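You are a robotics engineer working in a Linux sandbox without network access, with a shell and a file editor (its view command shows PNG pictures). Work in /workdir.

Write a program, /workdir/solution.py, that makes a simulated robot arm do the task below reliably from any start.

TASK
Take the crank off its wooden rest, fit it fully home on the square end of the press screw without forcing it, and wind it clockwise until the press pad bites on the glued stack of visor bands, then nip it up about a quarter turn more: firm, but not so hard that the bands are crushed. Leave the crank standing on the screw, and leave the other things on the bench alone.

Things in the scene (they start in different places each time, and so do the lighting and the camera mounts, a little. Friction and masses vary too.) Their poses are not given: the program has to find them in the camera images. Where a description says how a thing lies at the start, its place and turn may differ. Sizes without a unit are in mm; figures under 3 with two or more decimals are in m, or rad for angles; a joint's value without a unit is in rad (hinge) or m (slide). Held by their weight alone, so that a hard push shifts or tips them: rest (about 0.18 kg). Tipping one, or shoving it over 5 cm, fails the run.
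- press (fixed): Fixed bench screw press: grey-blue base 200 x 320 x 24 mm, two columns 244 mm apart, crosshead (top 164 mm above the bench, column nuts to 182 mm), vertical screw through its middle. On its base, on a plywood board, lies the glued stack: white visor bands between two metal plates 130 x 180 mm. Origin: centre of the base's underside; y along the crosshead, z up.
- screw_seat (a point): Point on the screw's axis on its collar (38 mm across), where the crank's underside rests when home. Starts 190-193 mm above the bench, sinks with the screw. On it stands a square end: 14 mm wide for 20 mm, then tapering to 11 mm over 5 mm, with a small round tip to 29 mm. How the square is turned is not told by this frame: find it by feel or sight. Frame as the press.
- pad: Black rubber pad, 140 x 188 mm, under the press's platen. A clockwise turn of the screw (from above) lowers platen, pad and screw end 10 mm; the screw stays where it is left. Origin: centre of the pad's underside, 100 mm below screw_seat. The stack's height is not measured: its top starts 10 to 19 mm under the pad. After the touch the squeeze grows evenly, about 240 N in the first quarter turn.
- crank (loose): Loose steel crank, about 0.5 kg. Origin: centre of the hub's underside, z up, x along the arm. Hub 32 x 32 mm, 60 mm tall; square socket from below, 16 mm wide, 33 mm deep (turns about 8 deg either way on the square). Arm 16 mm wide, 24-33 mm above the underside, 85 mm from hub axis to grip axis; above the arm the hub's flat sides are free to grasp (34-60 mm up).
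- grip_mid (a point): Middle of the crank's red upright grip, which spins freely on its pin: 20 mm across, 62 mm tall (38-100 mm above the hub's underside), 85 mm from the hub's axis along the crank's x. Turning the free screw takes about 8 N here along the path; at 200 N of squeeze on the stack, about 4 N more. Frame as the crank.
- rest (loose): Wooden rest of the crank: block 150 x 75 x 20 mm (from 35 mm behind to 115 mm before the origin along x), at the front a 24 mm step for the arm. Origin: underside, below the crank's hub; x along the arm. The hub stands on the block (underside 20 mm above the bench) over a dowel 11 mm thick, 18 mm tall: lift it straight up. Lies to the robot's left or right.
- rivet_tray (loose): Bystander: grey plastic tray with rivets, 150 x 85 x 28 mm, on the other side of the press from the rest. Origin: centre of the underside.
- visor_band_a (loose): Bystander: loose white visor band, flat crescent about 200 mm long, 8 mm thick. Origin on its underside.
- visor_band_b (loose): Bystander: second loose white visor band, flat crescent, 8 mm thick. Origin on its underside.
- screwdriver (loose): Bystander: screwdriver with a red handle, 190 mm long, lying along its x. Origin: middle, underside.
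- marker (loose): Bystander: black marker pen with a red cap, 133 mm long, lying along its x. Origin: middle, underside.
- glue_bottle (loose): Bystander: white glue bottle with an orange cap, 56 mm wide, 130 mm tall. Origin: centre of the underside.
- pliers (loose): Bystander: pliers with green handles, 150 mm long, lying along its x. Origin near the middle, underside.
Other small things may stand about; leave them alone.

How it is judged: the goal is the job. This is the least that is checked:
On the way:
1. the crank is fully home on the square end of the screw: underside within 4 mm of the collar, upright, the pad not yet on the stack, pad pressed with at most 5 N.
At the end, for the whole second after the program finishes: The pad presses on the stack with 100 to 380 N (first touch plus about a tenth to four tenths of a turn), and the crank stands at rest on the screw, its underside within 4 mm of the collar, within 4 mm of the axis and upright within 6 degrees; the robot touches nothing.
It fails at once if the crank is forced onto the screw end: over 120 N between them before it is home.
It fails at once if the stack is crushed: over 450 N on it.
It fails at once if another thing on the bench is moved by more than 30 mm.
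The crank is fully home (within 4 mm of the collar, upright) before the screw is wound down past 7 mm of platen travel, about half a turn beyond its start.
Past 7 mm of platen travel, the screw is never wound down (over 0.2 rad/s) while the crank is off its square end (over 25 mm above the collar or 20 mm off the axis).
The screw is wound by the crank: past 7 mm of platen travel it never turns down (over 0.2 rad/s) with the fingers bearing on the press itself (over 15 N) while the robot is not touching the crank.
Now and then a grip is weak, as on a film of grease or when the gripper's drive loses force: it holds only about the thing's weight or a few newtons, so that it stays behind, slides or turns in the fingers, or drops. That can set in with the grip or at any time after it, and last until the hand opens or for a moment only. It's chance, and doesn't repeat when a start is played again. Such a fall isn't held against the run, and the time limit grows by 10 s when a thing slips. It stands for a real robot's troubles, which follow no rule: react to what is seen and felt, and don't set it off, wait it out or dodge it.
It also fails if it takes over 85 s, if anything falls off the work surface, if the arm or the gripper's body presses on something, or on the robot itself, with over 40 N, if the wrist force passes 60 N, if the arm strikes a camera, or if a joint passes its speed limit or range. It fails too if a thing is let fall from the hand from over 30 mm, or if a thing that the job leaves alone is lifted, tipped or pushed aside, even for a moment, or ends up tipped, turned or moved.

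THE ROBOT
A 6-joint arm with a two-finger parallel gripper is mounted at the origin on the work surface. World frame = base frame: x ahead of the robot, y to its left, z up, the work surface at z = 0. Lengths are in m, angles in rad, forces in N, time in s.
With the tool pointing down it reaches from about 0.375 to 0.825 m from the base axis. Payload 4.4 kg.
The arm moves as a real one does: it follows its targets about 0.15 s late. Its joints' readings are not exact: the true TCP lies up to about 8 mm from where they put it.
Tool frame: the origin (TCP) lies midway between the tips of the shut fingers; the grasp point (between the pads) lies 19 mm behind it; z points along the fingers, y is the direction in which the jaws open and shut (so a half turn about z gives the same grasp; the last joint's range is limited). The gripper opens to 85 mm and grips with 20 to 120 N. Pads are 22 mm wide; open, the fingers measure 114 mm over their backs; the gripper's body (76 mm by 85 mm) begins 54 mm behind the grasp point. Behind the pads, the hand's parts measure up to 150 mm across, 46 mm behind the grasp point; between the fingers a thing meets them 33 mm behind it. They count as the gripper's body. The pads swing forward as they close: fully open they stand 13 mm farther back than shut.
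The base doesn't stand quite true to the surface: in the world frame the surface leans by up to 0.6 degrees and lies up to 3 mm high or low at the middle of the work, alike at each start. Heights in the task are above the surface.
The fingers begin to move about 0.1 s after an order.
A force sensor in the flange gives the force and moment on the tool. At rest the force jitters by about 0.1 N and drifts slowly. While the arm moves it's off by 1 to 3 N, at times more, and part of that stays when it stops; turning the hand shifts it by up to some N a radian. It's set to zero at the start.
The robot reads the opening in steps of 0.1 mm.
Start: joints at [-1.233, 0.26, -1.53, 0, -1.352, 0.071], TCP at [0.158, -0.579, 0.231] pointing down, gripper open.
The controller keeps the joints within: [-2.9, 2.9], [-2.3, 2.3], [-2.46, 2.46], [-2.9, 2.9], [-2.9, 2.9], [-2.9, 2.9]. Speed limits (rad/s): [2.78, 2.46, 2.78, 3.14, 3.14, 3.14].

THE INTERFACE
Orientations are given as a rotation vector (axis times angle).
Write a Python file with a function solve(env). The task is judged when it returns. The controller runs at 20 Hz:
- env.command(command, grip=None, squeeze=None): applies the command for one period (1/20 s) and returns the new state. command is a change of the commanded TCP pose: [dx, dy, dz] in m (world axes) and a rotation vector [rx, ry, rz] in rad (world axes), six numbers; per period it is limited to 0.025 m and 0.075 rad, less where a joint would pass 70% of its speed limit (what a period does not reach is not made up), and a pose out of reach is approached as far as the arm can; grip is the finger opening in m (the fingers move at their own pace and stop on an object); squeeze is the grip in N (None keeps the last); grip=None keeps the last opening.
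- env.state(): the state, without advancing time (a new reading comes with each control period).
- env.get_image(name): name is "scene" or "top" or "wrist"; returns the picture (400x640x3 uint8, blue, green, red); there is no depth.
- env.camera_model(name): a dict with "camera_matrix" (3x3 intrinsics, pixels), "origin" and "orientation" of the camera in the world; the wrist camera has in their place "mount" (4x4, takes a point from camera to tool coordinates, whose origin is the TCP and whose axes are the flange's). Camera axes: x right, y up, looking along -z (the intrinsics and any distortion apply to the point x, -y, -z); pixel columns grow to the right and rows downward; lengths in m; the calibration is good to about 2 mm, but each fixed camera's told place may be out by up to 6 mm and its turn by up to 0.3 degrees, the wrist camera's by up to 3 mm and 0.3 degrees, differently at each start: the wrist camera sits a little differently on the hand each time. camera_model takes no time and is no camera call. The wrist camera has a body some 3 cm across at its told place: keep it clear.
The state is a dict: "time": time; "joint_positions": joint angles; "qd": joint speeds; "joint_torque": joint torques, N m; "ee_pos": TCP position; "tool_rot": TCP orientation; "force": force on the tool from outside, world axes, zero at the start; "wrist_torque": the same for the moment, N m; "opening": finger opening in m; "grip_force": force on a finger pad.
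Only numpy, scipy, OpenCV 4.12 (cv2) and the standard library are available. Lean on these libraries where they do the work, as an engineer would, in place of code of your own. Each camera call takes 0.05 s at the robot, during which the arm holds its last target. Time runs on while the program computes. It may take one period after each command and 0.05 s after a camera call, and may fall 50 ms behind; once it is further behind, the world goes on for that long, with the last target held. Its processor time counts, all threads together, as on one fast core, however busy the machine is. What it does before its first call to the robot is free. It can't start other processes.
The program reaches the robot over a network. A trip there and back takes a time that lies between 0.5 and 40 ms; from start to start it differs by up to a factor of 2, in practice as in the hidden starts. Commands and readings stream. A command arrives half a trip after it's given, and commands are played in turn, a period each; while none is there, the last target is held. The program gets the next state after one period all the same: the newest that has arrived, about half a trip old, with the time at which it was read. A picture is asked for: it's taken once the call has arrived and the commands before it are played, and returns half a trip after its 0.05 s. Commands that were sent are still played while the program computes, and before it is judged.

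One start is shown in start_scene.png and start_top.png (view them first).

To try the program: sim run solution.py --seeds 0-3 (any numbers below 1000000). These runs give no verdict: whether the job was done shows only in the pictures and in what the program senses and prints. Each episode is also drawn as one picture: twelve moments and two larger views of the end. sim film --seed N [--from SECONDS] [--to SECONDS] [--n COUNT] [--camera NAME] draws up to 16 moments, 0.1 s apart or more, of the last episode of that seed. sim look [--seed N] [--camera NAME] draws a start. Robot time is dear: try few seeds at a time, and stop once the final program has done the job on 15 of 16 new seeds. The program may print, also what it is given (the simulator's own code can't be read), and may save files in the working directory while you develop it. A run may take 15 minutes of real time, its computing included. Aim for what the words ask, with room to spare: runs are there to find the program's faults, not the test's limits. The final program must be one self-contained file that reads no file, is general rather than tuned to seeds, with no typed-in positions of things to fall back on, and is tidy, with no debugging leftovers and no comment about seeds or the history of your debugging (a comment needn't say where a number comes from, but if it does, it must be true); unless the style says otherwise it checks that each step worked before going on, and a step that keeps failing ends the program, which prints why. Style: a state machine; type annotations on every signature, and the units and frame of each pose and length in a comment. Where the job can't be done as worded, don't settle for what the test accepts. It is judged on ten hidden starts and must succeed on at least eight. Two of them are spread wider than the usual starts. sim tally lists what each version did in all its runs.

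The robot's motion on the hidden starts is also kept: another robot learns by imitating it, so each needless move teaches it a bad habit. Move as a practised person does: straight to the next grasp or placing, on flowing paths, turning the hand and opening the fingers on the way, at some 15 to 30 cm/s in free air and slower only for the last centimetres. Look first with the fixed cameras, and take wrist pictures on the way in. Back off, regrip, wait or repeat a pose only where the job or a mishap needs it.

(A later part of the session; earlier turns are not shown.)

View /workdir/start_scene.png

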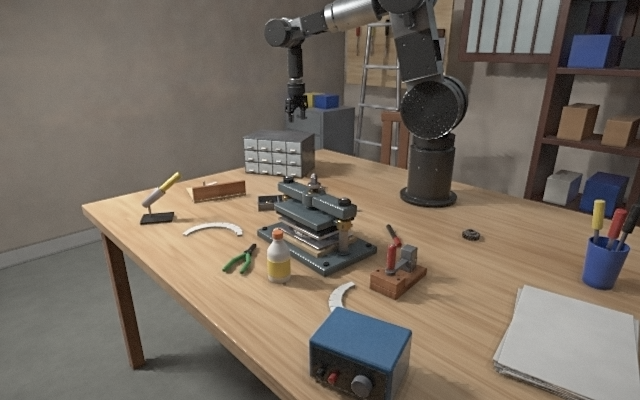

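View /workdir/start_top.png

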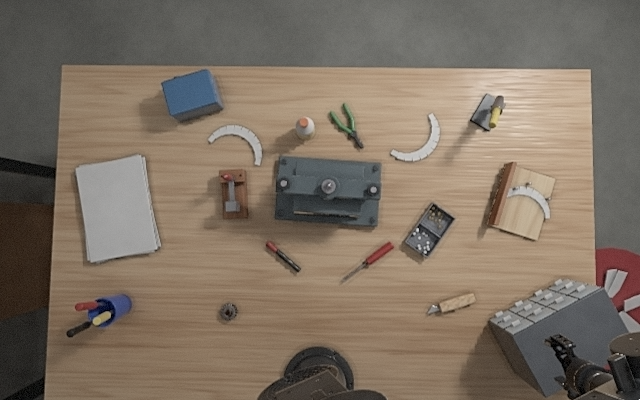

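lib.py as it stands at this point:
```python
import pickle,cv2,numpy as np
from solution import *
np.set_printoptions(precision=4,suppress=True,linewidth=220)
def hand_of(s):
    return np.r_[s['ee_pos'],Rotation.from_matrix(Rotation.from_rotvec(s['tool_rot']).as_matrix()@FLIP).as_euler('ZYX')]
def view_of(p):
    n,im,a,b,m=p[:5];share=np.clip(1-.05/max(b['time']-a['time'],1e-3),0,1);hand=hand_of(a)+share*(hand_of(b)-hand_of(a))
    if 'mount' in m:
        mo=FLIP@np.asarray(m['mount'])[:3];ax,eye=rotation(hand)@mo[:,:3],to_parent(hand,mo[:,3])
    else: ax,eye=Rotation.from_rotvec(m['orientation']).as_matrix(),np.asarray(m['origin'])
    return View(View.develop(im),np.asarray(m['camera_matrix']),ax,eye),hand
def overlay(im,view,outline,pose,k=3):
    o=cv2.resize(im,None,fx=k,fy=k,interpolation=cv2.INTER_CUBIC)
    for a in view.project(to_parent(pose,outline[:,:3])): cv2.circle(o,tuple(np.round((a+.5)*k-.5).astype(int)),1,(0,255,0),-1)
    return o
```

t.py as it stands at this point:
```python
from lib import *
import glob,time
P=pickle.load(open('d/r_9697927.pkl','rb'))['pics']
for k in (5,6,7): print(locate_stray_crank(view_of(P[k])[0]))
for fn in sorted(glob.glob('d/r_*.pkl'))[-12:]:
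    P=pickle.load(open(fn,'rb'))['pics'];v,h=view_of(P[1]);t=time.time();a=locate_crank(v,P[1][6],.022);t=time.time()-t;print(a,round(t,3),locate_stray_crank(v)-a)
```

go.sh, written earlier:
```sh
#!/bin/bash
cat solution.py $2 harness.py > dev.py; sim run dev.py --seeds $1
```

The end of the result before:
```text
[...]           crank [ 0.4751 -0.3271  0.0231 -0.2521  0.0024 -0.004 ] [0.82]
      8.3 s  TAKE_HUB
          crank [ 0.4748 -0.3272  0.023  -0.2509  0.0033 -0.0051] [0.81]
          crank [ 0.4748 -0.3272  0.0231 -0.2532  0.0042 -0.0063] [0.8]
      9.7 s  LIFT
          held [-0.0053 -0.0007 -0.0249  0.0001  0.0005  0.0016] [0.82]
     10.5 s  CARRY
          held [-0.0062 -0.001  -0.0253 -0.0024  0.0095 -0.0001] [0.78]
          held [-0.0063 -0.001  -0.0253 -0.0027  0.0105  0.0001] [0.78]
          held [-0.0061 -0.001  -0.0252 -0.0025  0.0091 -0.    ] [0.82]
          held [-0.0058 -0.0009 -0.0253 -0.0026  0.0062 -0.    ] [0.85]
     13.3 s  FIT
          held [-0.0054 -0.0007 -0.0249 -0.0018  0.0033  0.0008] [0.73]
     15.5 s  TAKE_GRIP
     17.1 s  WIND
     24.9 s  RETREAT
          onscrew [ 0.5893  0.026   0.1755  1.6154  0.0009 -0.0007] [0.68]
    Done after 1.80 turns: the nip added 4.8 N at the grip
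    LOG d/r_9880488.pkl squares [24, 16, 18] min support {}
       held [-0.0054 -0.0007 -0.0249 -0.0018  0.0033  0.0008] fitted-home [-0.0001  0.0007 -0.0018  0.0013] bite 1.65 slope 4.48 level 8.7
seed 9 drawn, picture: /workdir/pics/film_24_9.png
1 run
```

```bash
cd /workdir; cat > t.py <<'E'
from lib import *
P=pickle.load(open('d/r_9824074.pkl','rb'))['pics'];c=[]
v,h=view_of(P[3]);v=v.seen_from(h)
for q in (P[3][7],P[4][7]):
    print(q);c.append(overlay(P[3][1],v,crank_outline(to_local(q,v.eye)),q,4)[280:1400,1150:1790])
c.append(cv2.resize(np.vstack([P[k][1] for k in (5,6,7)]),(640,1120)))
cv2.imwrite('m.png',np.hstack(c))
E
python3 t.py
```

View /workdir/m.png

```text
[-0.0061 -0.0002 -0.0252 -0.0022  0.0034 -0.0026]
[-0.0094  0.0012 -0.0271 -0.0129  0.0369  0.0033]
```

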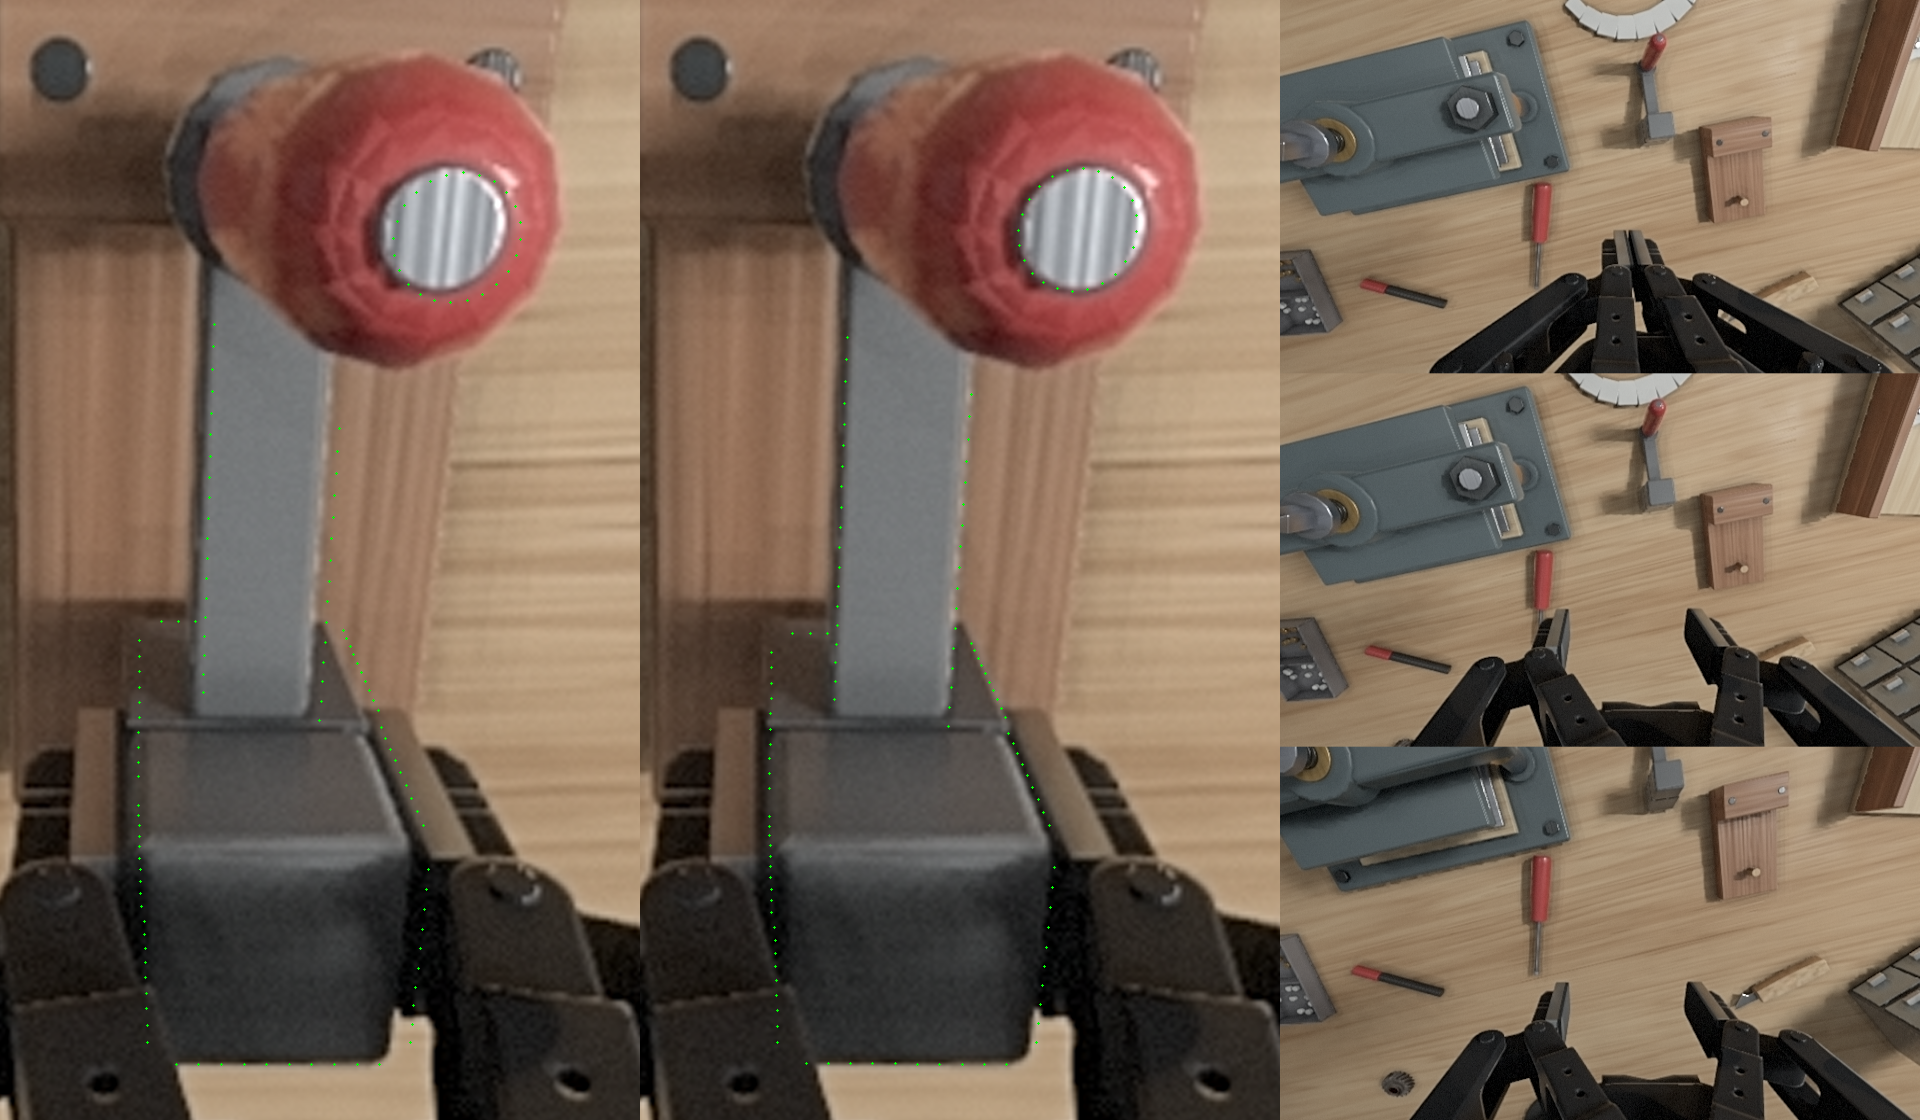

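```bash
cd /workdir; cat > cal.py <<'E'
from lib import *
import glob,sys
from scipy.optimize import minimize
FN=['7676722','7914848','8523249','8673207','8674707','8678756','9196174','9185586','9199317','9824074','9880488']
REST=[];HELD=[]
for f in FN:
    P=pickle.load(open(f'd/r_{f}.pkl','rb'))['pics']
    v,h=view_of(P[2]);REST.append((v,P[3][6]));hs=[]
    for k in range(3,len(P)-1):
        if abs(P[k][3]['opening']-.031)<.0012 and P[k+1][7][2]>-.032:
            v,h=view_of(P[k]);hs.append((v.seen_from(h),P[k+1][7]*[1,1,1,0,1,0]))
    HELD.append(hs)
def model(x,eye):
    capz,capr,caph,bz,br,aw,at,ab,hw,ht=np.array(x)*1e-3
    head=((-hw,-hw,.03),(hw,hw,ht));arm=((.01,-aw,ab),(.074,aw,at))
    E=np.vstack([e for b in(HUB_FOOT,head,arm) for e in silhouette(b,eye)]);E=E[~hidden(E[:,:3],eye,(HUB_FOOT,head,arm,GRIP))]
    cap=circle((THROW,0,capz),capr,16);cap[:,2]-=caph*(((cap[:,:2]-(THROW,0))@(eye[:2]-(THROW,0)))>0)
    c=np.array((THROW,0,bz));ray=eye-c;d=np.linalg.norm(ray);R=Rotation.align_vectors(ray[None],[[0,0,1]])[0].as_matrix().T
    b=circle((0,0,br*br/d),br*np.sqrt(1-(br/d)**2),36);b=np.hstack([b[:,:3]@R+c,b[:,3:]@R]);b=b[b[:,2]>bz]
    return np.vstack([E,cap,b]),len(E)
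def resid(v,o,p):
    px,n=v.edge_pixels(placed(o,p));st=np.arange(-2.5,2.6,.25);pr=v.contrast(px[:,None]+st[:,None]*n[:,None],n[:,None]);return st[pr.argmax(1)],np.clip((pr.max(1)-.2)/.8,0,1)
def cost(x,show=False):
    c=[]
    for (v,q) in REST:
        o,n=model(x,to_local(q,v.eye));p,s=fit_edges(v,o,q*[1,1,1,1,0,0],(.02,.02,.01,.1,.003,.003));r,w=resid(v,o,p);c.append(np.sum(w*np.log1p((r/.6)**2))/w.sum())
    for hs in HELD:
        for v,q in (hs if show else hs[::3]):
            q=q.copy()
            if q[4]<.05: q[[0,2,4]]-=np.array([-.11,-.07,1])*(q[4]-.006)
            o,n=model(x,to_local(q,v.eye));p,s=fit_edges(v,o,q,(.02,.01,.02,.004,.1 if show else .004,.003));r,w=resid(v,o,p);c.append(np.sum(w*np.log1p((r/.6)**2))/w.sum())
            if show: print(p,round(s,2),np.median(r[n:n+16]),np.median(r[n+16:]))
        if show: print()
    return np.mean(c)+.01*np.sum(((x-X0)/[2,.5,1,5,1,.5,1,1,.3,.5])**2)
X0=np.array([101.5,3.6,.7,88,10.2,7.5,32.8,25,15.6,59.5])
if __name__=='__main__':
    r=minimize(cost,X0,method='Nelder-Mead',options=dict(initial_simplex=np.vstack([X0,X0+np.diag([-1,.15,.5,2,.4,.3,.5,.5,.2,.5])]),maxfev=450));print(r.x,r.fun,cost(X0));cost(r.x,True)
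    c=[]
    for k in(9,2,4,7):
        v,q=HELD[k][0];o,_=model(r.x,to_local(q,v.eye));p,s=fit_edges(v,o,q,(.02,.01,.02,.004,.1,.003));im=np.uint8(np.clip(v.image**2-4,0,255));c.append(overlay(im,v,o,p,3)[180:1050,860:1340])
    cv2.imwrite('m.png',np.hstack(c))
E
time python3 cal.py
```

View /workdir/m.png

```text
[101.6434   3.5136   0.0287  91.5784   9.3807   7.8249  33.5031  24.6746  15.4364  59.2433] 0.8582010741145049 1.0571195012385421
[-0.002  -0.0004 -0.0237  0.0007  0.0085  0.0032] 0.88 0.125 0.25
[-0.0019 -0.0004 -0.0236 -0.0003  0.0073  0.0026] 0.79 0.0 -1.0
[-0.0018 -0.0003 -0.0235  0.0002  0.0064  0.0031] 0.83 0.0 -0.75
[-0.0019 -0.0003 -0.0236 -0.0004  0.0077  0.0033] 0.84 0.0 0.0
[-0.0019 -0.0003 -0.0236 -0.0001  0.0079  0.0036] 0.81 0.0 0.0
[-0.0017 -0.0004 -0.0234 -0.0002  0.0058  0.002 ] 0.83 -0.25 0.25

[-0.0016  0.0025 -0.0234 -0.0061  0.0036  0.0044] 0.81 0.0 0.25
[-0.0011  0.0023 -0.0231 -0.0041 -0.0005  0.0025] 0.8 0.125 0.0
[-0.0014  0.0025 -0.0229 -0.0059  0.0019  0.0023] 0.83 0.0 0.0
[-0.0014  0.0025 -0.0228 -0.0067  0.0021  0.0026] 0.87 0.25 -0.25
[-0.0015  0.0025 -0.0229 -0.007   0.0025  0.0027] 0.86 0.0 -0.125
[-0.0015  0.0025 -0.0229 -0.0068  0.0024  0.003 ] 0.79 0.25 -0.25

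[-0.0049  0.0001 -0.0236 -0.0042  0.0072  0.0017] 0.9 0.0 0.0
[-0.0047  0.0002 -0.0231 -0.0038  0.0057  0.0015] 0.81 0.0 -0.375
[-0.0049  0.0001 -0.0239 -0.0049  0.0072  0.002 ] 0.88 -0.375 -0.875
[-0.0045  0.0002 -0.0232 -0.004   0.0038  0.0013] 0.86 0.0 -0.75
[-0.0044  0.0002 -0.0235 -0.0033  0.0025  0.0027] 0.88 0.0 -0.5
[-0.0045  0.0001 -0.0236 -0.0048  0.0036  0.0013] 0.85 -0.25 -0.75
[-0.0041  0.0001 -0.0232 -0.0032  0.0005  0.0001] 0.83 0.0 -0.5

[-0.0058  0.0004 -0.0237 -0.0059  0.01    0.0039] 0.89 0.25 0.125
[-0.0057  0.0005 -0.023  -0.0059  0.0088  0.0031] 0.86 0.125 -0.375
[-0.0057  0.0004 -0.0234 -0.0061  0.0092  0.0036] 0.86 0.25 -0.75
[-0.0054  0.0005 -0.0232 -0.0052  0.0063  0.0034] 0.85 0.25 -0.25
[-0.0058  0.0004 -0.0236 -0.0047  0.0097  0.0042] 0.88 0.25 -0.125
[-0.0051  0.0006 -0.0233 -0.0041  0.0035  0.0038] 0.83 0.375 -0.125

[-0.0051  0.0006 -0.0244 -0.0036  0.0048  0.0025] 0.88 0.25 0.0
[-0.0047  0.0007 -0.0242 -0.0039  0.0014  0.0025] 0.88 0.0 -0.25
[-0.005   0.0007 -0.0242 -0.0041  0.0045  0.0025] 0.87 0.125 -0.5
[-0.0051  0.0007 -0.0244 -0.0046  0.0061  0.003 ] 0.86 0.125 -0.625
[-0.005   0.0006 -0.0242 -0.0041  0.0053  0.0019] 0.86 0.125 -0.125
[-0.0045  0.0006 -0.024  -0.003   0.0022  0.0009] 0.85 0.25 0.0

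[-0.008  -0.0007 -0.0275 -0.0017  0.0592  0.001 ] 0.86 -0.25 0.0
[-0.0077 -0.0008 -0.0278  0.0001  0.0598 -0.0001] 0.88 0.0 0.0
[-0.0077 -0.0008 -0.0278  0.0005  0.0596  0.0003] 0.87 -0.25 0.0
[-0.0077 -0.0008 -0.0278  0.0007  0.0596  0.0004] 0.92 -0.125 0.25
[-0.0078 -0.0007 -0.0278  0.0002  0.0599  0.0007] 0.87 -0.25 0.25
[-0.008  -0.0008 -0.0277  0.0002  0.0642  0.0001] 0.9 0.0 0.25

[-0.0058 -0.0005 -0.0241 -0.002   0.0096  0.0018] 0.83 -0.125 0.25
[-0.0058 -0.0005 -0.0241 -0.0024  0.0093  0.0014] 0.76 -0.25 -0.875
[-0.0059 -0.0005 -0.0239 -0.0023  0.0103  0.0011] 0.74 -0.25 -1.25
[-0.0059 -0.0005 -0.0238 -0.0023  0.0098  0.0011] 0.73 -0.25 -0.875
[-0.0057 -0.0004 -0.0238 -0.0008  0.0079  0.0023] 0.81 0.0 -1.25
[-0.0054 -0.0003 -0.0237 -0.0002  0.0058  0.003 ] 0.83 0.0 -0.625

[-0.0051  0.0015 -0.0248  0.0006  0.0061  0.0026] 0.85 0.25 0.25
[-0.0053  0.0012 -0.0246 -0.0009  0.0088  0.0005] 0.89 0.0 0.0
[-0.0054  0.001  -0.0246 -0.001   0.0099 -0.001 ] 0.9 0.0 0.0
[-0.0054  0.0011 -0.0246 -0.001   0.0094 -0.0008] 0.85 0.0 0.0
[-0.0054  0.0011 -0.0246 -0.0014  0.0096 -0.0003] 0.87 -0.125 -0.25
[-0.0048  0.0013 -0.024  -0.002   0.0051 -0.0015] 0.83 0.125 -0.25
[-0.0044  0.0013 -0.0237 -0.0011  0.002  -0.0014] 0.84 0.25 0.0

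[-0.0055  0.0012 -0.0248 -0.0051  0.008   0.0011] 0.81 -0.25 0.5
[-0.0054  0.0016 -0.0246 -0.008   0.0072  0.0028] 0.9 -0.25 -0.25
[-0.0055  0.0017 -0.0246 -0.0078  0.0078  0.0029] 0.89 -0.25 -0.5
[-0.0055  0.0017 -0.0246 -0.0073  0.0078  0.0032] 0.86 -0.25 -0.5
[-0.0056  0.0016 -0.0246 -0.0065  0.0096  0.0029] 0.85 -0.25 -0.25
[-0.0052  0.0016 -0.0244 -0.0059  0.006   0.0029] 0.78 0.0 0.0

[-0.0053  0.0023 -0.0242 -0.0092  0.0007  0.0035] 0.75 0.25 0.125

[-0.0055 -0.0008 -0.0244  0.0012  0.0033  0.0007] 0.85 0.375 0.0
[-0.0054 -0.0009 -0.0243  0.0022  0.0033  0.0002] 0.85 0.0 -0.375
[-0.0056 -0.0009 -0.0244  0.0013  0.0055  0.0006] 0.88 -0.125 -0.25
[-0.0054 -0.0008 -0.0243  0.0018  0.0038  0.0004] 0.9 0.0 -0.25
[-0.0051 -0.0008 -0.0243  0.0009  0.0001 -0.0001] 0.78 0.0 -0.25
[-0.0049 -0.0007 -0.024   0.0009 -0.0004  0.0004] 0.82 0.0 -0.25


real	3m2.458s
user	2m54.098s
sys	0m8.708s
```

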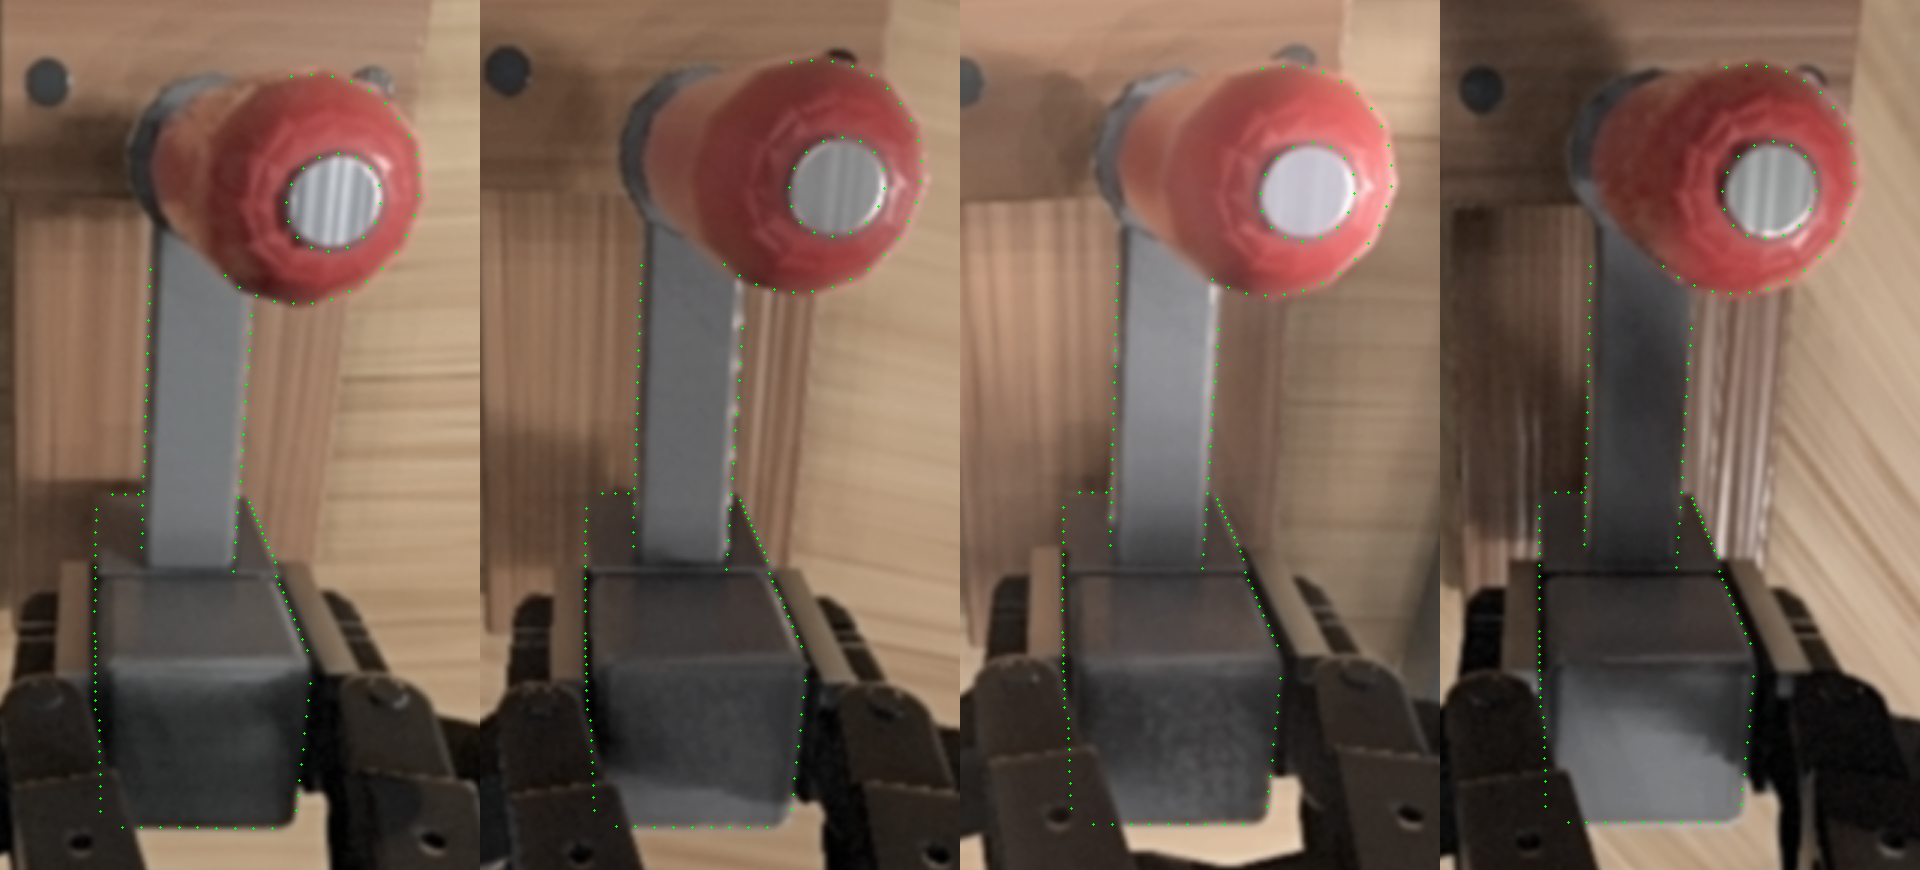

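```bash
cd /workdir && wc solution.py && sed -n 1,520p solution.py
```

```bash
cd /workdir && sed -n 521,1200p solution.py
```

```bash
cd /workdir && cat go.sh harness.py mkhook.py lib.py cal.py pshow.py; ls d; sim tally
```

```text
 1124  7199 57178 solution.py
"""Fit a loose crank on a bench press's screw and wind the press up firm.

Conventions: lengths in m, angles in rad, forces in N, times in s. A "pose" is the vector
(x, y, z, yaw, pitch, roll), Euler ZYX, in the world frame unless its comment says otherwise.
The "hand frame" is the tool frame turned half a turn about its x: origin at the TCP, x towards
the wrist camera, y across the jaws, z up when the fingers point down.
"""
from __future__ import annotations

import itertools
from collections import Counter, deque
from dataclasses import dataclass
from enum import Enum, auto
from typing import Any, Callable, Sequence

import cv2
import numpy as np
from scipy.spatial.transform import Rotation

Array = np.ndarray
Box = tuple[Sequence[float], Sequence[float]]  # lowest and highest corner, m

cv2.setNumThreads(1)

# Robot.
PERIOD = 0.05  # s, one control period
LAG = 0.15  # s, of the arm behind its targets
EXPOSURE_LEAD = 0.05  # s, from a picture's exposure to the state that follows it
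SENSOR_HEIGHT = 0.205  # m, of the force sensor above the TCP
FLIP = np.diag([1.0, -1.0, -1.0])  # tool axes <-> hand axes
FAST, SLOW = 0.25, 0.10  # m/s, in free air and on the last centimetres
LANDING = 0.015  # m/s, where steel may be met: the arm is heavy and stiff
OPEN = 0.064  # m, the fingers' opening between grasps
TURN_RATE = 1.1  # rad/s, of the hand
WIND_RATE = 1.6  # rad/s, of the crank
GENTLE, FIRM = 20.0, 75.0  # N, the squeeze for closing and for holding

# Press: m, in the press frame.
COLUMN_Y, COLUMN_TOP, COLUMN_RADIUS = 0.122, 0.182, 0.0083
COLUMN_TOPS = np.array([[0, -COLUMN_Y, COLUMN_TOP], [0, COLUMN_Y, COLUMN_TOP]])
SEAT_Z, COLLAR_RADIUS = 0.1915, 0.0187
TIP_HEIGHT, TAPER_TOP, SQUARE_TOP = 0.029, 0.025, 0.020  # above the collar
SINK = 0.010 / (2 * np.pi)  # m/rad, of the screw
EARLIEST_BITE, LATEST_BITE = 0.9 * 2 * np.pi, 2.1 * 2 * np.pi  # rad of winding until the pad bites
NIP_PUSH = 5.1  # N more on the grip: the squeeze of about a quarter turn past first touch
NIP_SLOPE = 4.2  # N/rad, the usual growth of that push once the pad bites

# Speeds (m/s) at heights (m) above the collar: slow where the tip, the taper or the collar may be met.
DESCENT = ((0.0, 0.005, 0.016, 0.019, 0.028, 0.034), (0.009, 0.04, 0.04, 0.018, 0.018, 0.028))

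# Crank: m, in the crank frame. The boxes are its outline as seen, a little inside the bevels.
THROW = 0.085
HUB_FOOT: Box = ((-0.016, -0.016, 0.0), (0.016, 0.016, 0.033))
HUB_HEAD: Box = ((-0.0156, -0.0156, 0.030), (0.0156, 0.0156, 0.0595))
ARM: Box = ((0.010, -0.0075, 0.025), (0.074, 0.0075, 0.0328))
GRIP: Box = ((0.074, -0.011, 0.024), (0.096, 0.011, 0.098))
CRANK_BOXES = (HUB_FOOT, HUB_HEAD, ARM, GRIP)
CAP_Z, CAP_RADIUS = 0.1015, 0.0036  # the bright head of the grip's pin
HUB_WIDTH, GRIP_WIDTH = 0.032, 0.020
HUB_HOLD = np.array([0.005, 0.0, 0.024])  # TCP when holding the hub: deep, and towards the centre of mass
GRIP_HOLD = np.array([THROW, 0.0, 0.062])  # TCP when holding the grip

# The ways the crank comes to stand, as poses over the world's origin.
ON_REST = np.array([0.0, 0.0, 0.020, 0.0, 0.0, 0.0])
STANDING = np.zeros(6)  # on the bench
LEANING = np.array([0.0, 0.0, 0.0045, 0.0, 0.29, 0.0])  # on the hub's front edge and the arm's end

CLOSED_FINGERS: Box = ((-0.02, -0.045, 0.0), (0.012, 0.045, 0.07))  # m, hand frame


# ---------------------------------------------------------------------------------- geometry

def rotation(pose: Array) -> Array:
    """Rotation matrix of a pose."""
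    return Rotation.from_euler("ZYX", pose[3:]).as_matrix()


def make_pose(position: Sequence[float], yaw: float = 0.0) -> Array:
    """Upright pose at a position (m) with a yaw (rad)."""
    return np.r_[position, yaw, 0.0, 0.0]


def to_parent(pose: Array, points: Array) -> Array:
    """Points (m) from the pose's own frame into the frame the pose is given in."""
    return np.asarray(points) @ rotation(pose).T + pose[:3]


def to_local(pose: Array, points: Array) -> Array:
    """Points (m) from the frame the pose is given in into the pose's own frame."""
    return (np.asarray(points) - pose[:3]) @ rotation(pose)


def compose(outer: Array, inner: Array) -> Array:
    """The pose `inner`, given in the frame `outer`, in the frame that `outer` is given in."""
    turn = Rotation.from_matrix(rotation(outer) @ rotation(inner))
    return np.r_[to_parent(outer, inner[:3]), turn.as_euler("ZYX")]


def invert(pose: Array) -> Array:
    """Pose of the parent frame in the pose's own frame."""
    return np.r_[to_local(pose, np.zeros(3)), Rotation.from_matrix(rotation(pose).T).as_euler("ZYX")]


def wrap(angle: float, period: float = 2 * np.pi) -> float:
    """The angle (rad) brought to within half a period of zero."""
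    return (angle + period / 2) % period - period / 2


def raised(pose: Array, height: float) -> Array:
    """The pose moved up by a height (m) along world z."""
    return pose + np.array([0.0, 0.0, height, 0.0, 0.0, 0.0])


def grid(span: float, step: float) -> Array:
    """Square grid (n, n, 3) of level offsets up to +-span (m)."""
    ticks = np.arange(-span, span + step / 2, step)
    return np.stack(np.meshgrid(ticks, ticks, [0.0]), -1)[:, :, 0]


def hidden(points: Array, eye: Array, boxes: Sequence[Box]) -> Array:
    """Which points a box hides from the eye (all in m, in one frame)."""
    rays = eye - points
    rays[np.abs(rays) < 1e-9] = 1e-9
    result = np.zeros(len(points), bool)
    for low, high in boxes:
        a, b = (np.add(low, 3e-4) - points) / rays, (np.add(high, -3e-4) - points) / rays
        result |= np.minimum(a, b).max(1).clip(0) < np.maximum(a, b).min(1).clip(None, 1)
    return result


# An "outline" is an (n, 6) array of edge samples: a point (m) and the edge's direction there.

def segment(start: Sequence[float], end: Sequence[float], count: int) -> Array:
    """Outline of a straight edge between two points (m)."""
    along = np.subtract(end, start)
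    points = start + (np.arange(count)[:, None] + 0.5) / count * along
    return np.hstack([points, np.tile(along / np.linalg.norm(along), (count, 1))])


def circle(centre: Sequence[float], radius: float, count: int) -> Array:
    """Outline of a level circle (m)."""
    angles = np.linspace(0, 2 * np.pi, count, endpoint=False)
    cos, sin, zero = np.cos(angles), np.sin(angles), np.zeros(count)
    return np.c_[centre + radius * np.c_[cos, sin, zero], -sin, cos, zero]


def silhouette(box: Box, eye: Array) -> list[Array]:
    """Outlines of those edges of a box that bound it as seen from the eye (m, the box's frame)."""
    corners = np.array(box)
    facing = np.array([eye < corners[0], eye > corners[1]])
    edges = []
    for k, side_i, side_j in itertools.product(range(3), (0, 1), (0, 1)):
        i, j = (k + 1) % 3, (k + 2) % 3
        if facing[side_i, i] != facing[side_j, j]:
            ends = corners + [[0.002], [-0.002]]
            ends[:, i], ends[:, j] = corners[side_i, i], corners[side_j, j]
            edges.append(segment(ends[0], ends[1], int((ends[1, k] - ends[0, k]) / 0.003) + 1))
    return edges


def placed(outline: Array, pose: Array) -> Array:
    """The outline of a thing that stands at the pose."""
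    turn = rotation(pose).T
    return np.hstack([outline[:, :3] @ turn + pose[:3], outline[:, 3:] @ turn])


def crank_outline(eye: Array) -> Array:
    """The crank's edges that show from the eye (m, crank frame)."""
    edges = np.vstack([edge for box in (HUB_FOOT, HUB_HEAD, ARM) for edge in silhouette(box, eye)])
    edges = edges[~hidden(edges[:, :3], eye, CRANK_BOXES)]
    return np.vstack([edges, circle((THROW, 0, CAP_Z), CAP_RADIUS, 24)])


PRESS_OUTLINE = np.vstack([circle((0, -COLUMN_Y, COLUMN_TOP), COLUMN_RADIUS, 20),  # press frame
                           circle((0, COLUMN_Y, COLUMN_TOP), COLUMN_RADIUS, 20),
                           circle((0, 0, SEAT_Z), COLLAR_RADIUS, 32)])
SQUARE_SIDE = np.vstack([segment((0.007, -0.006, 0), (0.007, 0.006, 0), 8),  # m, from the seat
                         segment((0.007, -0.006, SQUARE_TOP), (0.007, 0.006, SQUARE_TOP), 8),
                         segment((0.0055, -0.005, TAPER_TOP), (0.0055, 0.005, TAPER_TOP), 8),
                         segment((0.007, 0.007, 0.001), (0.007, 0.007, SQUARE_TOP), 9)])
SQUARE_YAWS = np.radians(np.arange(0.0, 90.0, 2.0))  # rad, world: the turns that are tried


# ------------------------------------------------------------------------------------ vision

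@dataclass
class View:
    """A picture, and the camera that took it in the frame in which things are to be located."""

    image: Array  # square root of the smoothed BGR picture
    intrinsics: Array  # px
    axes: Array  # the camera's axes as columns
    eye: Array  # m

    @staticmethod
    def develop(picture: Array) -> Array:
        """Even out a picture's noise and contrast between its dark and bright parts."""
        return cv2.sqrt(cv2.GaussianBlur(picture, (0, 0), 0.8).astype(np.float32) + 4)

    def seen_from(self, frame: Array) -> View:
        """The same view, for locating things in the frame with that pose."""
        return View(self.image, self.intrinsics, rotation(frame).T @ self.axes, to_local(frame, self.eye))

    def project(self, points: Array) -> Array:
        """Pixels of points (m)."""
        local = (points - self.eye) @ self.axes
        return self.intrinsics[:2, 2] + self.intrinsics[0, 0] * local[..., :2] * [-1, 1] / local[..., 2:]

    def on_level(self, pixels: Array, height: float) -> Array:
        """Where the rays of pixels meet the level plane at a height (m)."""
        flat = (pixels - self.intrinsics[:2, 2]) / self.intrinsics[0, 0] * [1, -1]
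        rays = np.insert(flat, 2, -1.0, axis=-1) @ self.axes.T
        return self.eye + rays * (height - self.eye[2]) / rays[..., 2:]

    def in_frame(self, pixels: Array) -> Array:
        """Which pixels lie within the picture."""
        return ((pixels > 3) & (pixels < np.array(self.image.shape[1::-1]) - 4)).all(-1)

    def redness(self) -> Array:
        """Log ratio of red to green against the bench's own: shadows hardly change it."""
        ratio = 2 * cv2.log(self.image[..., 2] / self.image[..., 1])
        return ratio - np.median(ratio[100:300:3, 120:520:3])

    def edge_pixels(self, outline: Array) -> tuple[Array, Array]:
        """Pixels of an outline's samples and the unit normals of the edges there."""
        pixels = self.project(outline[:, :3])
        along = self.project(outline[:, :3] + 1e-3 * outline[:, 3:]) - pixels
        return pixels, along[:, ::-1] * [1, -1] / np.linalg.norm(along, axis=1, keepdims=True)

    def contrast(self, pixels: Array, reach: Array) -> Array:
        """Change of colour from pixels - reach to pixels + reach; hue counts more than brightness."""
        change = sample(self.image, pixels + reach) - sample(self.image, pixels - reach)
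        mean = change @ np.full(3, 1 / 3, np.float32)
        return np.sqrt(np.abs(6 * np.einsum("...k,...k", change, change) - 17 * mean ** 2))


def sample(image: Array, pixels: Array) -> Array:
    """The image interpolated at pixels (..., 2)."""
    lookup = pixels.reshape(-1, *pixels.shape[-2:]).astype(np.float32)
    values = cv2.remap(image, lookup, None, cv2.INTER_LINEAR, borderMode=cv2.BORDER_REPLICATE)
    return values.reshape(pixels.shape[:-1] + image.shape[2:])


def edge_scores(view: View, outline: Array, pose: Array, shifts: Array) -> Array:
    """How well the outline lies on the picture's edges at the pose moved by each shift (m)."""
    edges = placed(outline, pose)
    contrast = view.contrast(view.project(edges[:, :3] + shifts[:, None]), 1.5 * view.edge_pixels(edges)[1])
    return contrast.clip(0, 2).mean(1)


def fit_edges(view: View, outline: Array, start: Array, spread: Sequence[float]) -> tuple[Array, float]:
    """Refine a pose, trusted to within `spread` (m, rad), until the outline lies on the picture's edges.

    Returns the pose and the share of the outline that found an edge.
    """
    pose, stiffness, rows = start.copy(), 1 / np.square(spread), np.arange(len(outline))
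    for reach in (6, 4, 2.5, 2):  # px
        pixels, normals = view.edge_pixels(placed(outline, pose))
        steps = np.arange(-reach - 0.5, reach + 0.6, 0.5)
        profile = view.contrast(pixels[:, None] + steps[:, None] * normals[:, None], normals[:, None])
        peak = (profile * np.exp(-0.5 * (steps / reach) ** 2))[:, 1:-1].argmax(1) + 1
        before, top, after = (profile[rows, peak + k] for k in (-1, 0, 1))
        offsets = steps[peak] + 0.25 * np.clip((after - before) / (2 * top - before - after).clip(1e-6), -3, 3)
        weights = np.clip((top - 0.2) / 0.8, 0, 1) * view.in_frame(pixels)
        moved = [view.project(to_parent(pose + 1e-5 * axis, outline[:, :3])) for axis in np.eye(6)]
        slopes = ((np.array(moved) - pixels) * normals).sum(2).T / 1e-5
        change = np.zeros(6)
        for _ in range(4):
            robust = weights / (1 + (4 * (offsets - slopes @ change) / reach) ** 2)
            change = np.linalg.solve(slopes.T @ (slopes * robust[:, None]) + np.diag(stiffness),
                                     slopes.T @ (robust * offsets) + stiffness * (start - pose))
        pose += change
    return pose, float(np.mean((np.abs(offsets - slopes @ change) < 1.2) & (weights > 0.3)))


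def spot_press(view: View) -> Array | None:
    """Rough pose of the press from above: a blue-grey oblong with a bright column top at each end."""
    bench = grid(0.9, 0.015)[:, 60:] + (0, 0, 0.024)  # m, world: the half plane ahead, at the base's top
    blueness = sample(cv2.blur(np.clip(-0.08 - view.redness(), 0, 0.13), (4, 4)), view.project(bench))
    yaws, matches = np.radians(np.arange(-90, 90, 9)), []
    for yaw in yaws:
        outside = np.max(np.abs(to_local(make_pose((0, 0, 0), yaw), grid(0.21, 0.015))[..., :2]) - (0.1, 0.16), axis=2)
        oblong = np.float32(2.0 * (outside < 0) - (outside < 0.035))
        matches.append(cv2.matchTemplate(np.pad(blueness, len(oblong) // 2, mode="edge"), oblong, cv2.TM_CCORR))
    match, turn = np.max(matches, axis=0), np.argmax(matches, axis=0)

    green = np.ascontiguousarray(view.image[..., 1])
    spots = cv2.GaussianBlur(green, (0, 0), 1.3) - cv2.GaussianBlur(green, (0, 0), 3.5)
    shifts = grid(0.028, 0.002).reshape(-1, 1, 3)
    for _ in range(5):  # the likeliest oblongs in turn
        peak = np.unravel_index(match.argmax(), match.shape)
        poses = [make_pose(bench[peak] * (1, 1, 0), yaws[turn[peak]] + extra) for extra in np.radians(np.arange(-10, 11))]
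        tops = np.array([sample(spots, view.project(to_parent(pose, COLUMN_TOPS) + shifts)) for pose in poses])
        i, j = np.unravel_index((tops.min(2) + tops.mean(2)).argmax(), tops.shape[:2])
        if tops[i, j].min() > 0.6 and tops[i, j].mean() > 1.1:
            return poses[i] + make_pose(shifts[j, 0])
        match[np.linalg.norm(bench - bench[peak], axis=2) < 0.2] = -np.inf
    return None


def match_crank(view: View, stance: Array, on_rest: bool) -> list[tuple[float, Array]]:
    """The likeliest poses, best first and with their scores, of a crank at the height and pitch of `stance`.

    It shows as a red spot at the end of grey steel, on the rest's brown wood or on the bare bench.
    """
    hub = [[x, y, z] for x in (-0.011, 0.011) for y in (-0.011, 0, 0.011) for z in (0.02, 0.06)]
    arm = [[x, y, 0.033] for x in np.arange(0.025, 0.066, 0.008) for y in (-0.003, 0.003)]
    grip = [[THROW, y, z] for y in (-0.004, 0.004) for z in (0.06, 0.075, 0.09)]
    beside = ([[x, y, 0] for x in (-0.028, 0.025, 0.035, 0.045, 0.055, 0.065) for y in (-0.031, 0.031)]
              + [[0.108, y, 0.024] for y in np.arange(-0.03, 0.031, 0.012)])
    beyond = ([[x, y, 0] for x in np.arange(-0.03, 0.12, 0.02) for y in (-0.052, 0.052)]
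              + [[x, y, 0] for x in (-0.05, 0.135) for y in (-0.03, 0, 0.03)])
    parts = ((hub + arm, -0.14), (grip, 0.3), (beside, 0.1 * on_rest), (beyond, 0.0))  # m (crank frame), redness
    red_spot = to_parent(stance, (THROW, 0, 0.075))
    points = to_parent(stance, np.vstack([part for part, _ in parts])) - red_spot
    pattern = np.concatenate([np.full(len(part), value) for part, value in parts])
    pattern = (pattern - pattern.mean()) / pattern.std()
    redness = view.redness()

    def best_match(pivots: Array, yaws: Array) -> tuple[float, Array]:
        """Correlation with the pattern, and pose, of the best crank with its red spot at one of the pivots (m)."""
        turns = Rotation.from_euler("z", yaws).inv().as_matrix()
        shown = sample(redness, view.project(pivots[:, None, None] + points @ turns)).clip(-0.2, 0.3)
        scores = (shown * pattern).mean(-1) / np.hypot(shown.std(-1), 0.02)
        i, j = np.unravel_index(scores.argmax(), scores.shape)
        return scores[i, j], np.r_[pivots[i] + (stance[:3] - red_spot) @ turns[j], wrap(yaws[j]), stance[4:]]

    width = GRIP_WIDTH * view.intrinsics[0, 0] / (view.eye[2] - red_spot[2])  # px, of the grip
    spots = cv2.GaussianBlur(redness, (0, 0), width / 4.5)
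    spots -= cv2.blur(spots, (int(3 * width) | 1,) * 2)
    rows, columns = np.nonzero((spots == cv2.dilate(spots, np.ones((9, 9), np.uint8))) & (spots > 0.07))
    pivots = view.on_level(np.c_[columns, rows], red_spot[2])
    pivots = pivots[(np.linalg.norm(pivots[:, :2], axis=1) < 0.92) & (pivots[:, 0] > 0)]
    rough = sorted(((*best_match(pivot[None], np.radians(np.arange(0, 360, 6))), pivot) for pivot in pivots),
                   key=lambda match: -match[0])
    matches = [best_match(pivot + grid(0.01, 0.002).reshape(-1, 3), pose[3] + np.radians(np.arange(-10, 11, 2)))
               for _, pose, pivot in rough[:5]]
    return sorted(matches, key=lambda match: -match[0])


def spot_crank(view: View) -> Array | None:
    """Rough pose of the crank on its rest from above."""
    matches = match_crank(view, ON_REST, on_rest=True)
    return matches[0][1] if matches and matches[0][0] > 0.8 else None


def fit_crank(view: View, guess: Array, span: float) -> tuple[Array, float]:
    """Pose of the standing crank in a wrist view, within `span` (m) of a guess, and its share of edges found."""
    outline = crank_outline(to_local(guess, view.eye))
    shifts = grid(span, 0.002).reshape(-1, 3)
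    turned = [guess + make_pose((0, 0, 0), turn) for turn in (-0.12, -0.06, 0.0, 0.06, 0.12)]
    poses = np.vstack([pose + np.pad(shifts, ((0, 0), (0, 3))) for pose in turned])
    scores = np.concatenate([edge_scores(view, outline[::3], pose, shifts) for pose in turned])
    likely = np.argsort(-scores)[:200]
    pose = poses[likely[np.argmax(scores[likely] + 0.5 * grip_likeness(view, poses[likely]))]]
    tilt = 0.03 if abs(guess[4]) > 0.1 else 0.003  # rad: how a leaning crank leans is less sure
    return fit_edges(view, outline, pose, (0.02, 0.02, 0.01, 0.1, tilt, tilt))


def locate_crank(view: View, guess: Array, span: float) -> Array | None:
    """Pose of the standing crank in a wrist view, if it is within `span` (m) of a guess."""
    pose, support = fit_crank(view, guess, span)
    return pose if support > 0.55 and grip_likeness(view, pose[None])[0] > 0.1 else None


def locate_stray_crank(view: View) -> Array | None:
    """Pose of a crank that stands or leans anywhere in a wrist view, on its rest or on the bench."""
    found = []
    for stance, on_rest in ((ON_REST, True), (STANDING, False), (LEANING, False)):
        for score, guess in match_crank(view, stance, on_rest)[:2]:
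            pose, support = fit_crank(view, guess, 0.008)
            likeness = grip_likeness(view, pose[None])[0]
            if support > 0.55 and likeness > 0.1:
                found.append((2 * score + support + likeness, pose))
    return max(found, key=lambda match: match[0], default=(0.0, None))[1]


def locate_held_crank(view: View, guess: Array) -> Array | None:
    """Pose of the crank between the jaws; view, guess and result are in the hand frame."""
    spread = (0.02, 0.01, 0.02, 0.004, 0.1, 0.003)
    guess = guess * (1, 1, 1, 0, 1, 0)  # the jaws square the hub up in yaw and roll
    outline = crank_outline(to_local(guess, view.eye))
    pose, support = fit_edges(view, outline, guess, spread)
    if support > 0.7 and grip_likeness(view, pose[None])[0] > 0.25:
        return pose

    # It is not where it was: between flat pads it can only have slid in x and z and pitched.
    pitches, xs, zs = np.radians(np.arange(-12, 55, 3)), np.arange(-0.016, 0.017, 0.002), np.arange(-0.05, 0.002, 0.002)
    poses = np.array([(x + 0.04 * np.sin(-pitch), guess[1], z + 0.04 * (1 - np.cos(pitch)), guess[3], pitch, 0)
                      for pitch, x, z in itertools.product(pitches, xs - HUB_HOLD[0], zs)])
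    likeness = grip_likeness(view, poses)
    likely = poses[np.argsort(-likeness)[:min(300, np.sum(likeness > 0.25))]]
    fits = []
    for pitch in np.unique(likely[:, 4]):
        group = likely[likely[:, 4] == pitch]
        outline = crank_outline(to_local(group[0], view.eye))
        scores = edge_scores(view, outline, group[0], group[:, :3] - group[0, :3])
        fits.append((scores.max(), group[scores.argmax()], outline))
    fits = [fit_edges(view, outline, pose, spread) for _, pose, outline in sorted(fits, key=lambda fit: -fit[0])[:4]]
    pose, support = max(fits, key=lambda fit: fit[1], default=(None, 0.0))
    return pose if support > 0.55 else None


def grip_likeness(view: View, poses: Array) -> Array:
    """How much the picture shows a red ring round a grey pin head where each crank pose has the grip's top."""
    ring = circle((THROW, 0, CAP_Z - 0.004), 0.007, 8)[:, :3]
    head = circle((THROW, 0, CAP_Z), 0.0012, 3)[:, :3]
    turns = Rotation.from_euler("ZYX", poses[:, 3:]).inv().as_matrix()
    colours = sample(view.image, view.project(np.vstack([ring, head]) @ turns + poses[:, None, :3]))
    redness = np.clip(2 * np.log(colours[..., 2] / colours[..., 1]), 0, 0.6)
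    return redness[:, :len(ring)].mean(1) - redness[:, len(ring):].mean(1)


def locate_fitted_crank(view: View, seat: Array) -> Array | None:
    """Pose of a crank that stands, turned any way, on the screw's seat (m, world) or on its taper."""
    fits = []
    for height in (0.0, SQUARE_TOP + 0.003):
        poses = np.array([(*(seat + shift + (0, 0, height)), yaw, 0, 0) for shift in grid(0.002, 0.002).reshape(-1, 3)
                          for yaw in np.radians(np.arange(-180, 180, 1.5))])
        likeness = grip_likeness(view, poses)
        if likeness.max() > 0.2:
            guess = poses[likeness.argmax()]
            outline = crank_outline(to_local(guess, view.eye))
            fits.append(fit_edges(view, outline, guess, (0.001, 0.001, 0.002, 0.05, 0.003, 0.003)))
    return max(fits, key=lambda fit: fit[1], default=(None, 0.0))[0]


def press_from_columns(view: View, guess: Array) -> Array:
    """Pose of the press from the two bright column tops, each sought near where a guess has it."""
    distance = np.linalg.norm(grid(0.014, 0.001), axis=2)
    disc = np.float32(distance < COLUMN_RADIUS)
    patch, tops = grid(0.040, 0.001), []
    for centre in to_parent(guess, COLUMN_TOPS):
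        match = cv2.matchTemplate(sample(view.image, view.project(centre + patch))[..., 0], disc, cv2.TM_CCOEFF_NORMED)
        column, row = np.add(cv2.minMaxLoc(match)[3], len(disc) // 2)
        tops.append(centre + patch[row, column])
    right, left = view.eye + (np.array(tops) - view.eye) * 2 * COLUMN_Y / np.linalg.norm(tops[1] - tops[0])
    return make_pose((right + left) / 2 - (0, 0, COLUMN_TOP), np.arctan2(right[0] - left[0], left[1] - right[1]))


def square_scores(view: View, seat: Array) -> Array:
    """How well each of SQUARE_YAWS explains the edges of the square end on the seat (m, world)."""
    turns = Rotation.from_euler("z", (SQUARE_YAWS[:, None] + np.arange(4) * np.pi / 2).ravel()).inv().as_matrix()
    edges = np.concatenate([SQUARE_SIDE[:, :3] @ turns + seat, SQUARE_SIDE[:, 3:] @ turns], 2)
    x, y, z = (turns @ (view.eye - seat)).T  # m, the eye as seen from each side of the square
    shows = np.repeat(np.c_[x > 0.007, x > -0.3 * z, z > 0, np.maximum(x, y) > 0.007], (8, 8, 8, 9), axis=1)
    pixels, normals = view.edge_pixels(edges.reshape(-1, 6))
    across, along = view.contrast(pixels, 0.8 * normals), view.contrast(pixels, normals[:, ::-1] * [0.8, -0.8])
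    sharpness = ((across - along) / (across + along + 0.3)).reshape(len(SQUARE_YAWS), -1)
    return np.average(sharpness, axis=1, weights=shows.reshape(sharpness.shape))


# ------------------------------------------------------------------------------------ motion

Leg = tuple[Array, float]  # hand pose to head for, and the speed on the way there in m/s


class JobFailed(Exception):
    """The job cannot go on; the message says why."""


class Arm:
    """Streams smooth hand motion along routes of poses, and takes pictures on the way."""

    TICKS = 4  # route samples in a period
    BLEND = np.hanning(34)[1:-1] / np.hanning(34).sum()  # rounds off a route's starts, corners and stops

    def __init__(self, env: Any) -> None:
        self.env = env
        self.state = env.state()
        self.target = self.pose  # the hand pose last commanded
        self.opening, self.squeeze = self.state["opening"], GENTLE  # m and N, as ordered
        self.zero = np.zeros(6)  # force (N) and moment (N m) at the last tare, world axes
        self.loads = deque([np.zeros(6)], maxlen=5)  # the latest raw readings of the same
        self.route: list[Leg] = []
        self.trail = deque([self.target] * len(self.BLEND), maxlen=len(self.BLEND))  # latest route samples

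    @property
    def pose(self) -> Array:
        """The hand's measured pose."""
        turn = Rotation.from_matrix(Rotation.from_rotvec(self.state["tool_rot"]).as_matrix() @ FLIP)
        return np.r_[self.state["ee_pos"], turn.as_euler("ZYX")]

    @property
    def force(self) -> Array:
        """Force on the hand (N, world) since the last tare."""
        return self.state["force"] - self.zero[:3]

    @property
    def moment(self) -> Array:
        """Moment on the hand (N m, world axes) since the last tare."""
        return self.state["wrist_torque"] - self.zero[3:]

    @property
    def moving(self) -> bool:
        """Whether some of the route has yet to be sent."""
        return bool(self.route) or not np.allclose(self.trail[0], self.trail[-1], atol=1e-6)

    def tare(self) -> None:
        """Take the latest force readings as zero."""
        self.zero = np.mean(self.loads, axis=0)

    def holds(self, width: float) -> bool:
        """Whether the fingers stand on something about that wide (m)."""
        return abs(self.state["opening"] - width) < 0.005

    def _send(self, target: Array) -> None:
        """Command a hand pose for one period, or as much of the step as the controller takes."""
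        step = target - self.target
        step /= max(1.0, np.linalg.norm(step[:3]) / 0.0245, np.linalg.norm(step[3:]) / 0.072)
        spin = Rotation.from_matrix(rotation(self.target + step) @ rotation(self.target).T).as_rotvec()
        self.state = self.env.command(np.r_[step[:3], spin], grip=self.opening, squeeze=self.squeeze)
        self.target = self.target + step
        self.loads.append(np.r_[self.state["force"], self.state["wrist_torque"]])

    def steer(self, target: Array) -> None:
        """Command a hand pose directly for one period, dropping any route."""
        self.route = []
        self.trail.extend([target] * len(self.BLEND))
        self._send(target)
```

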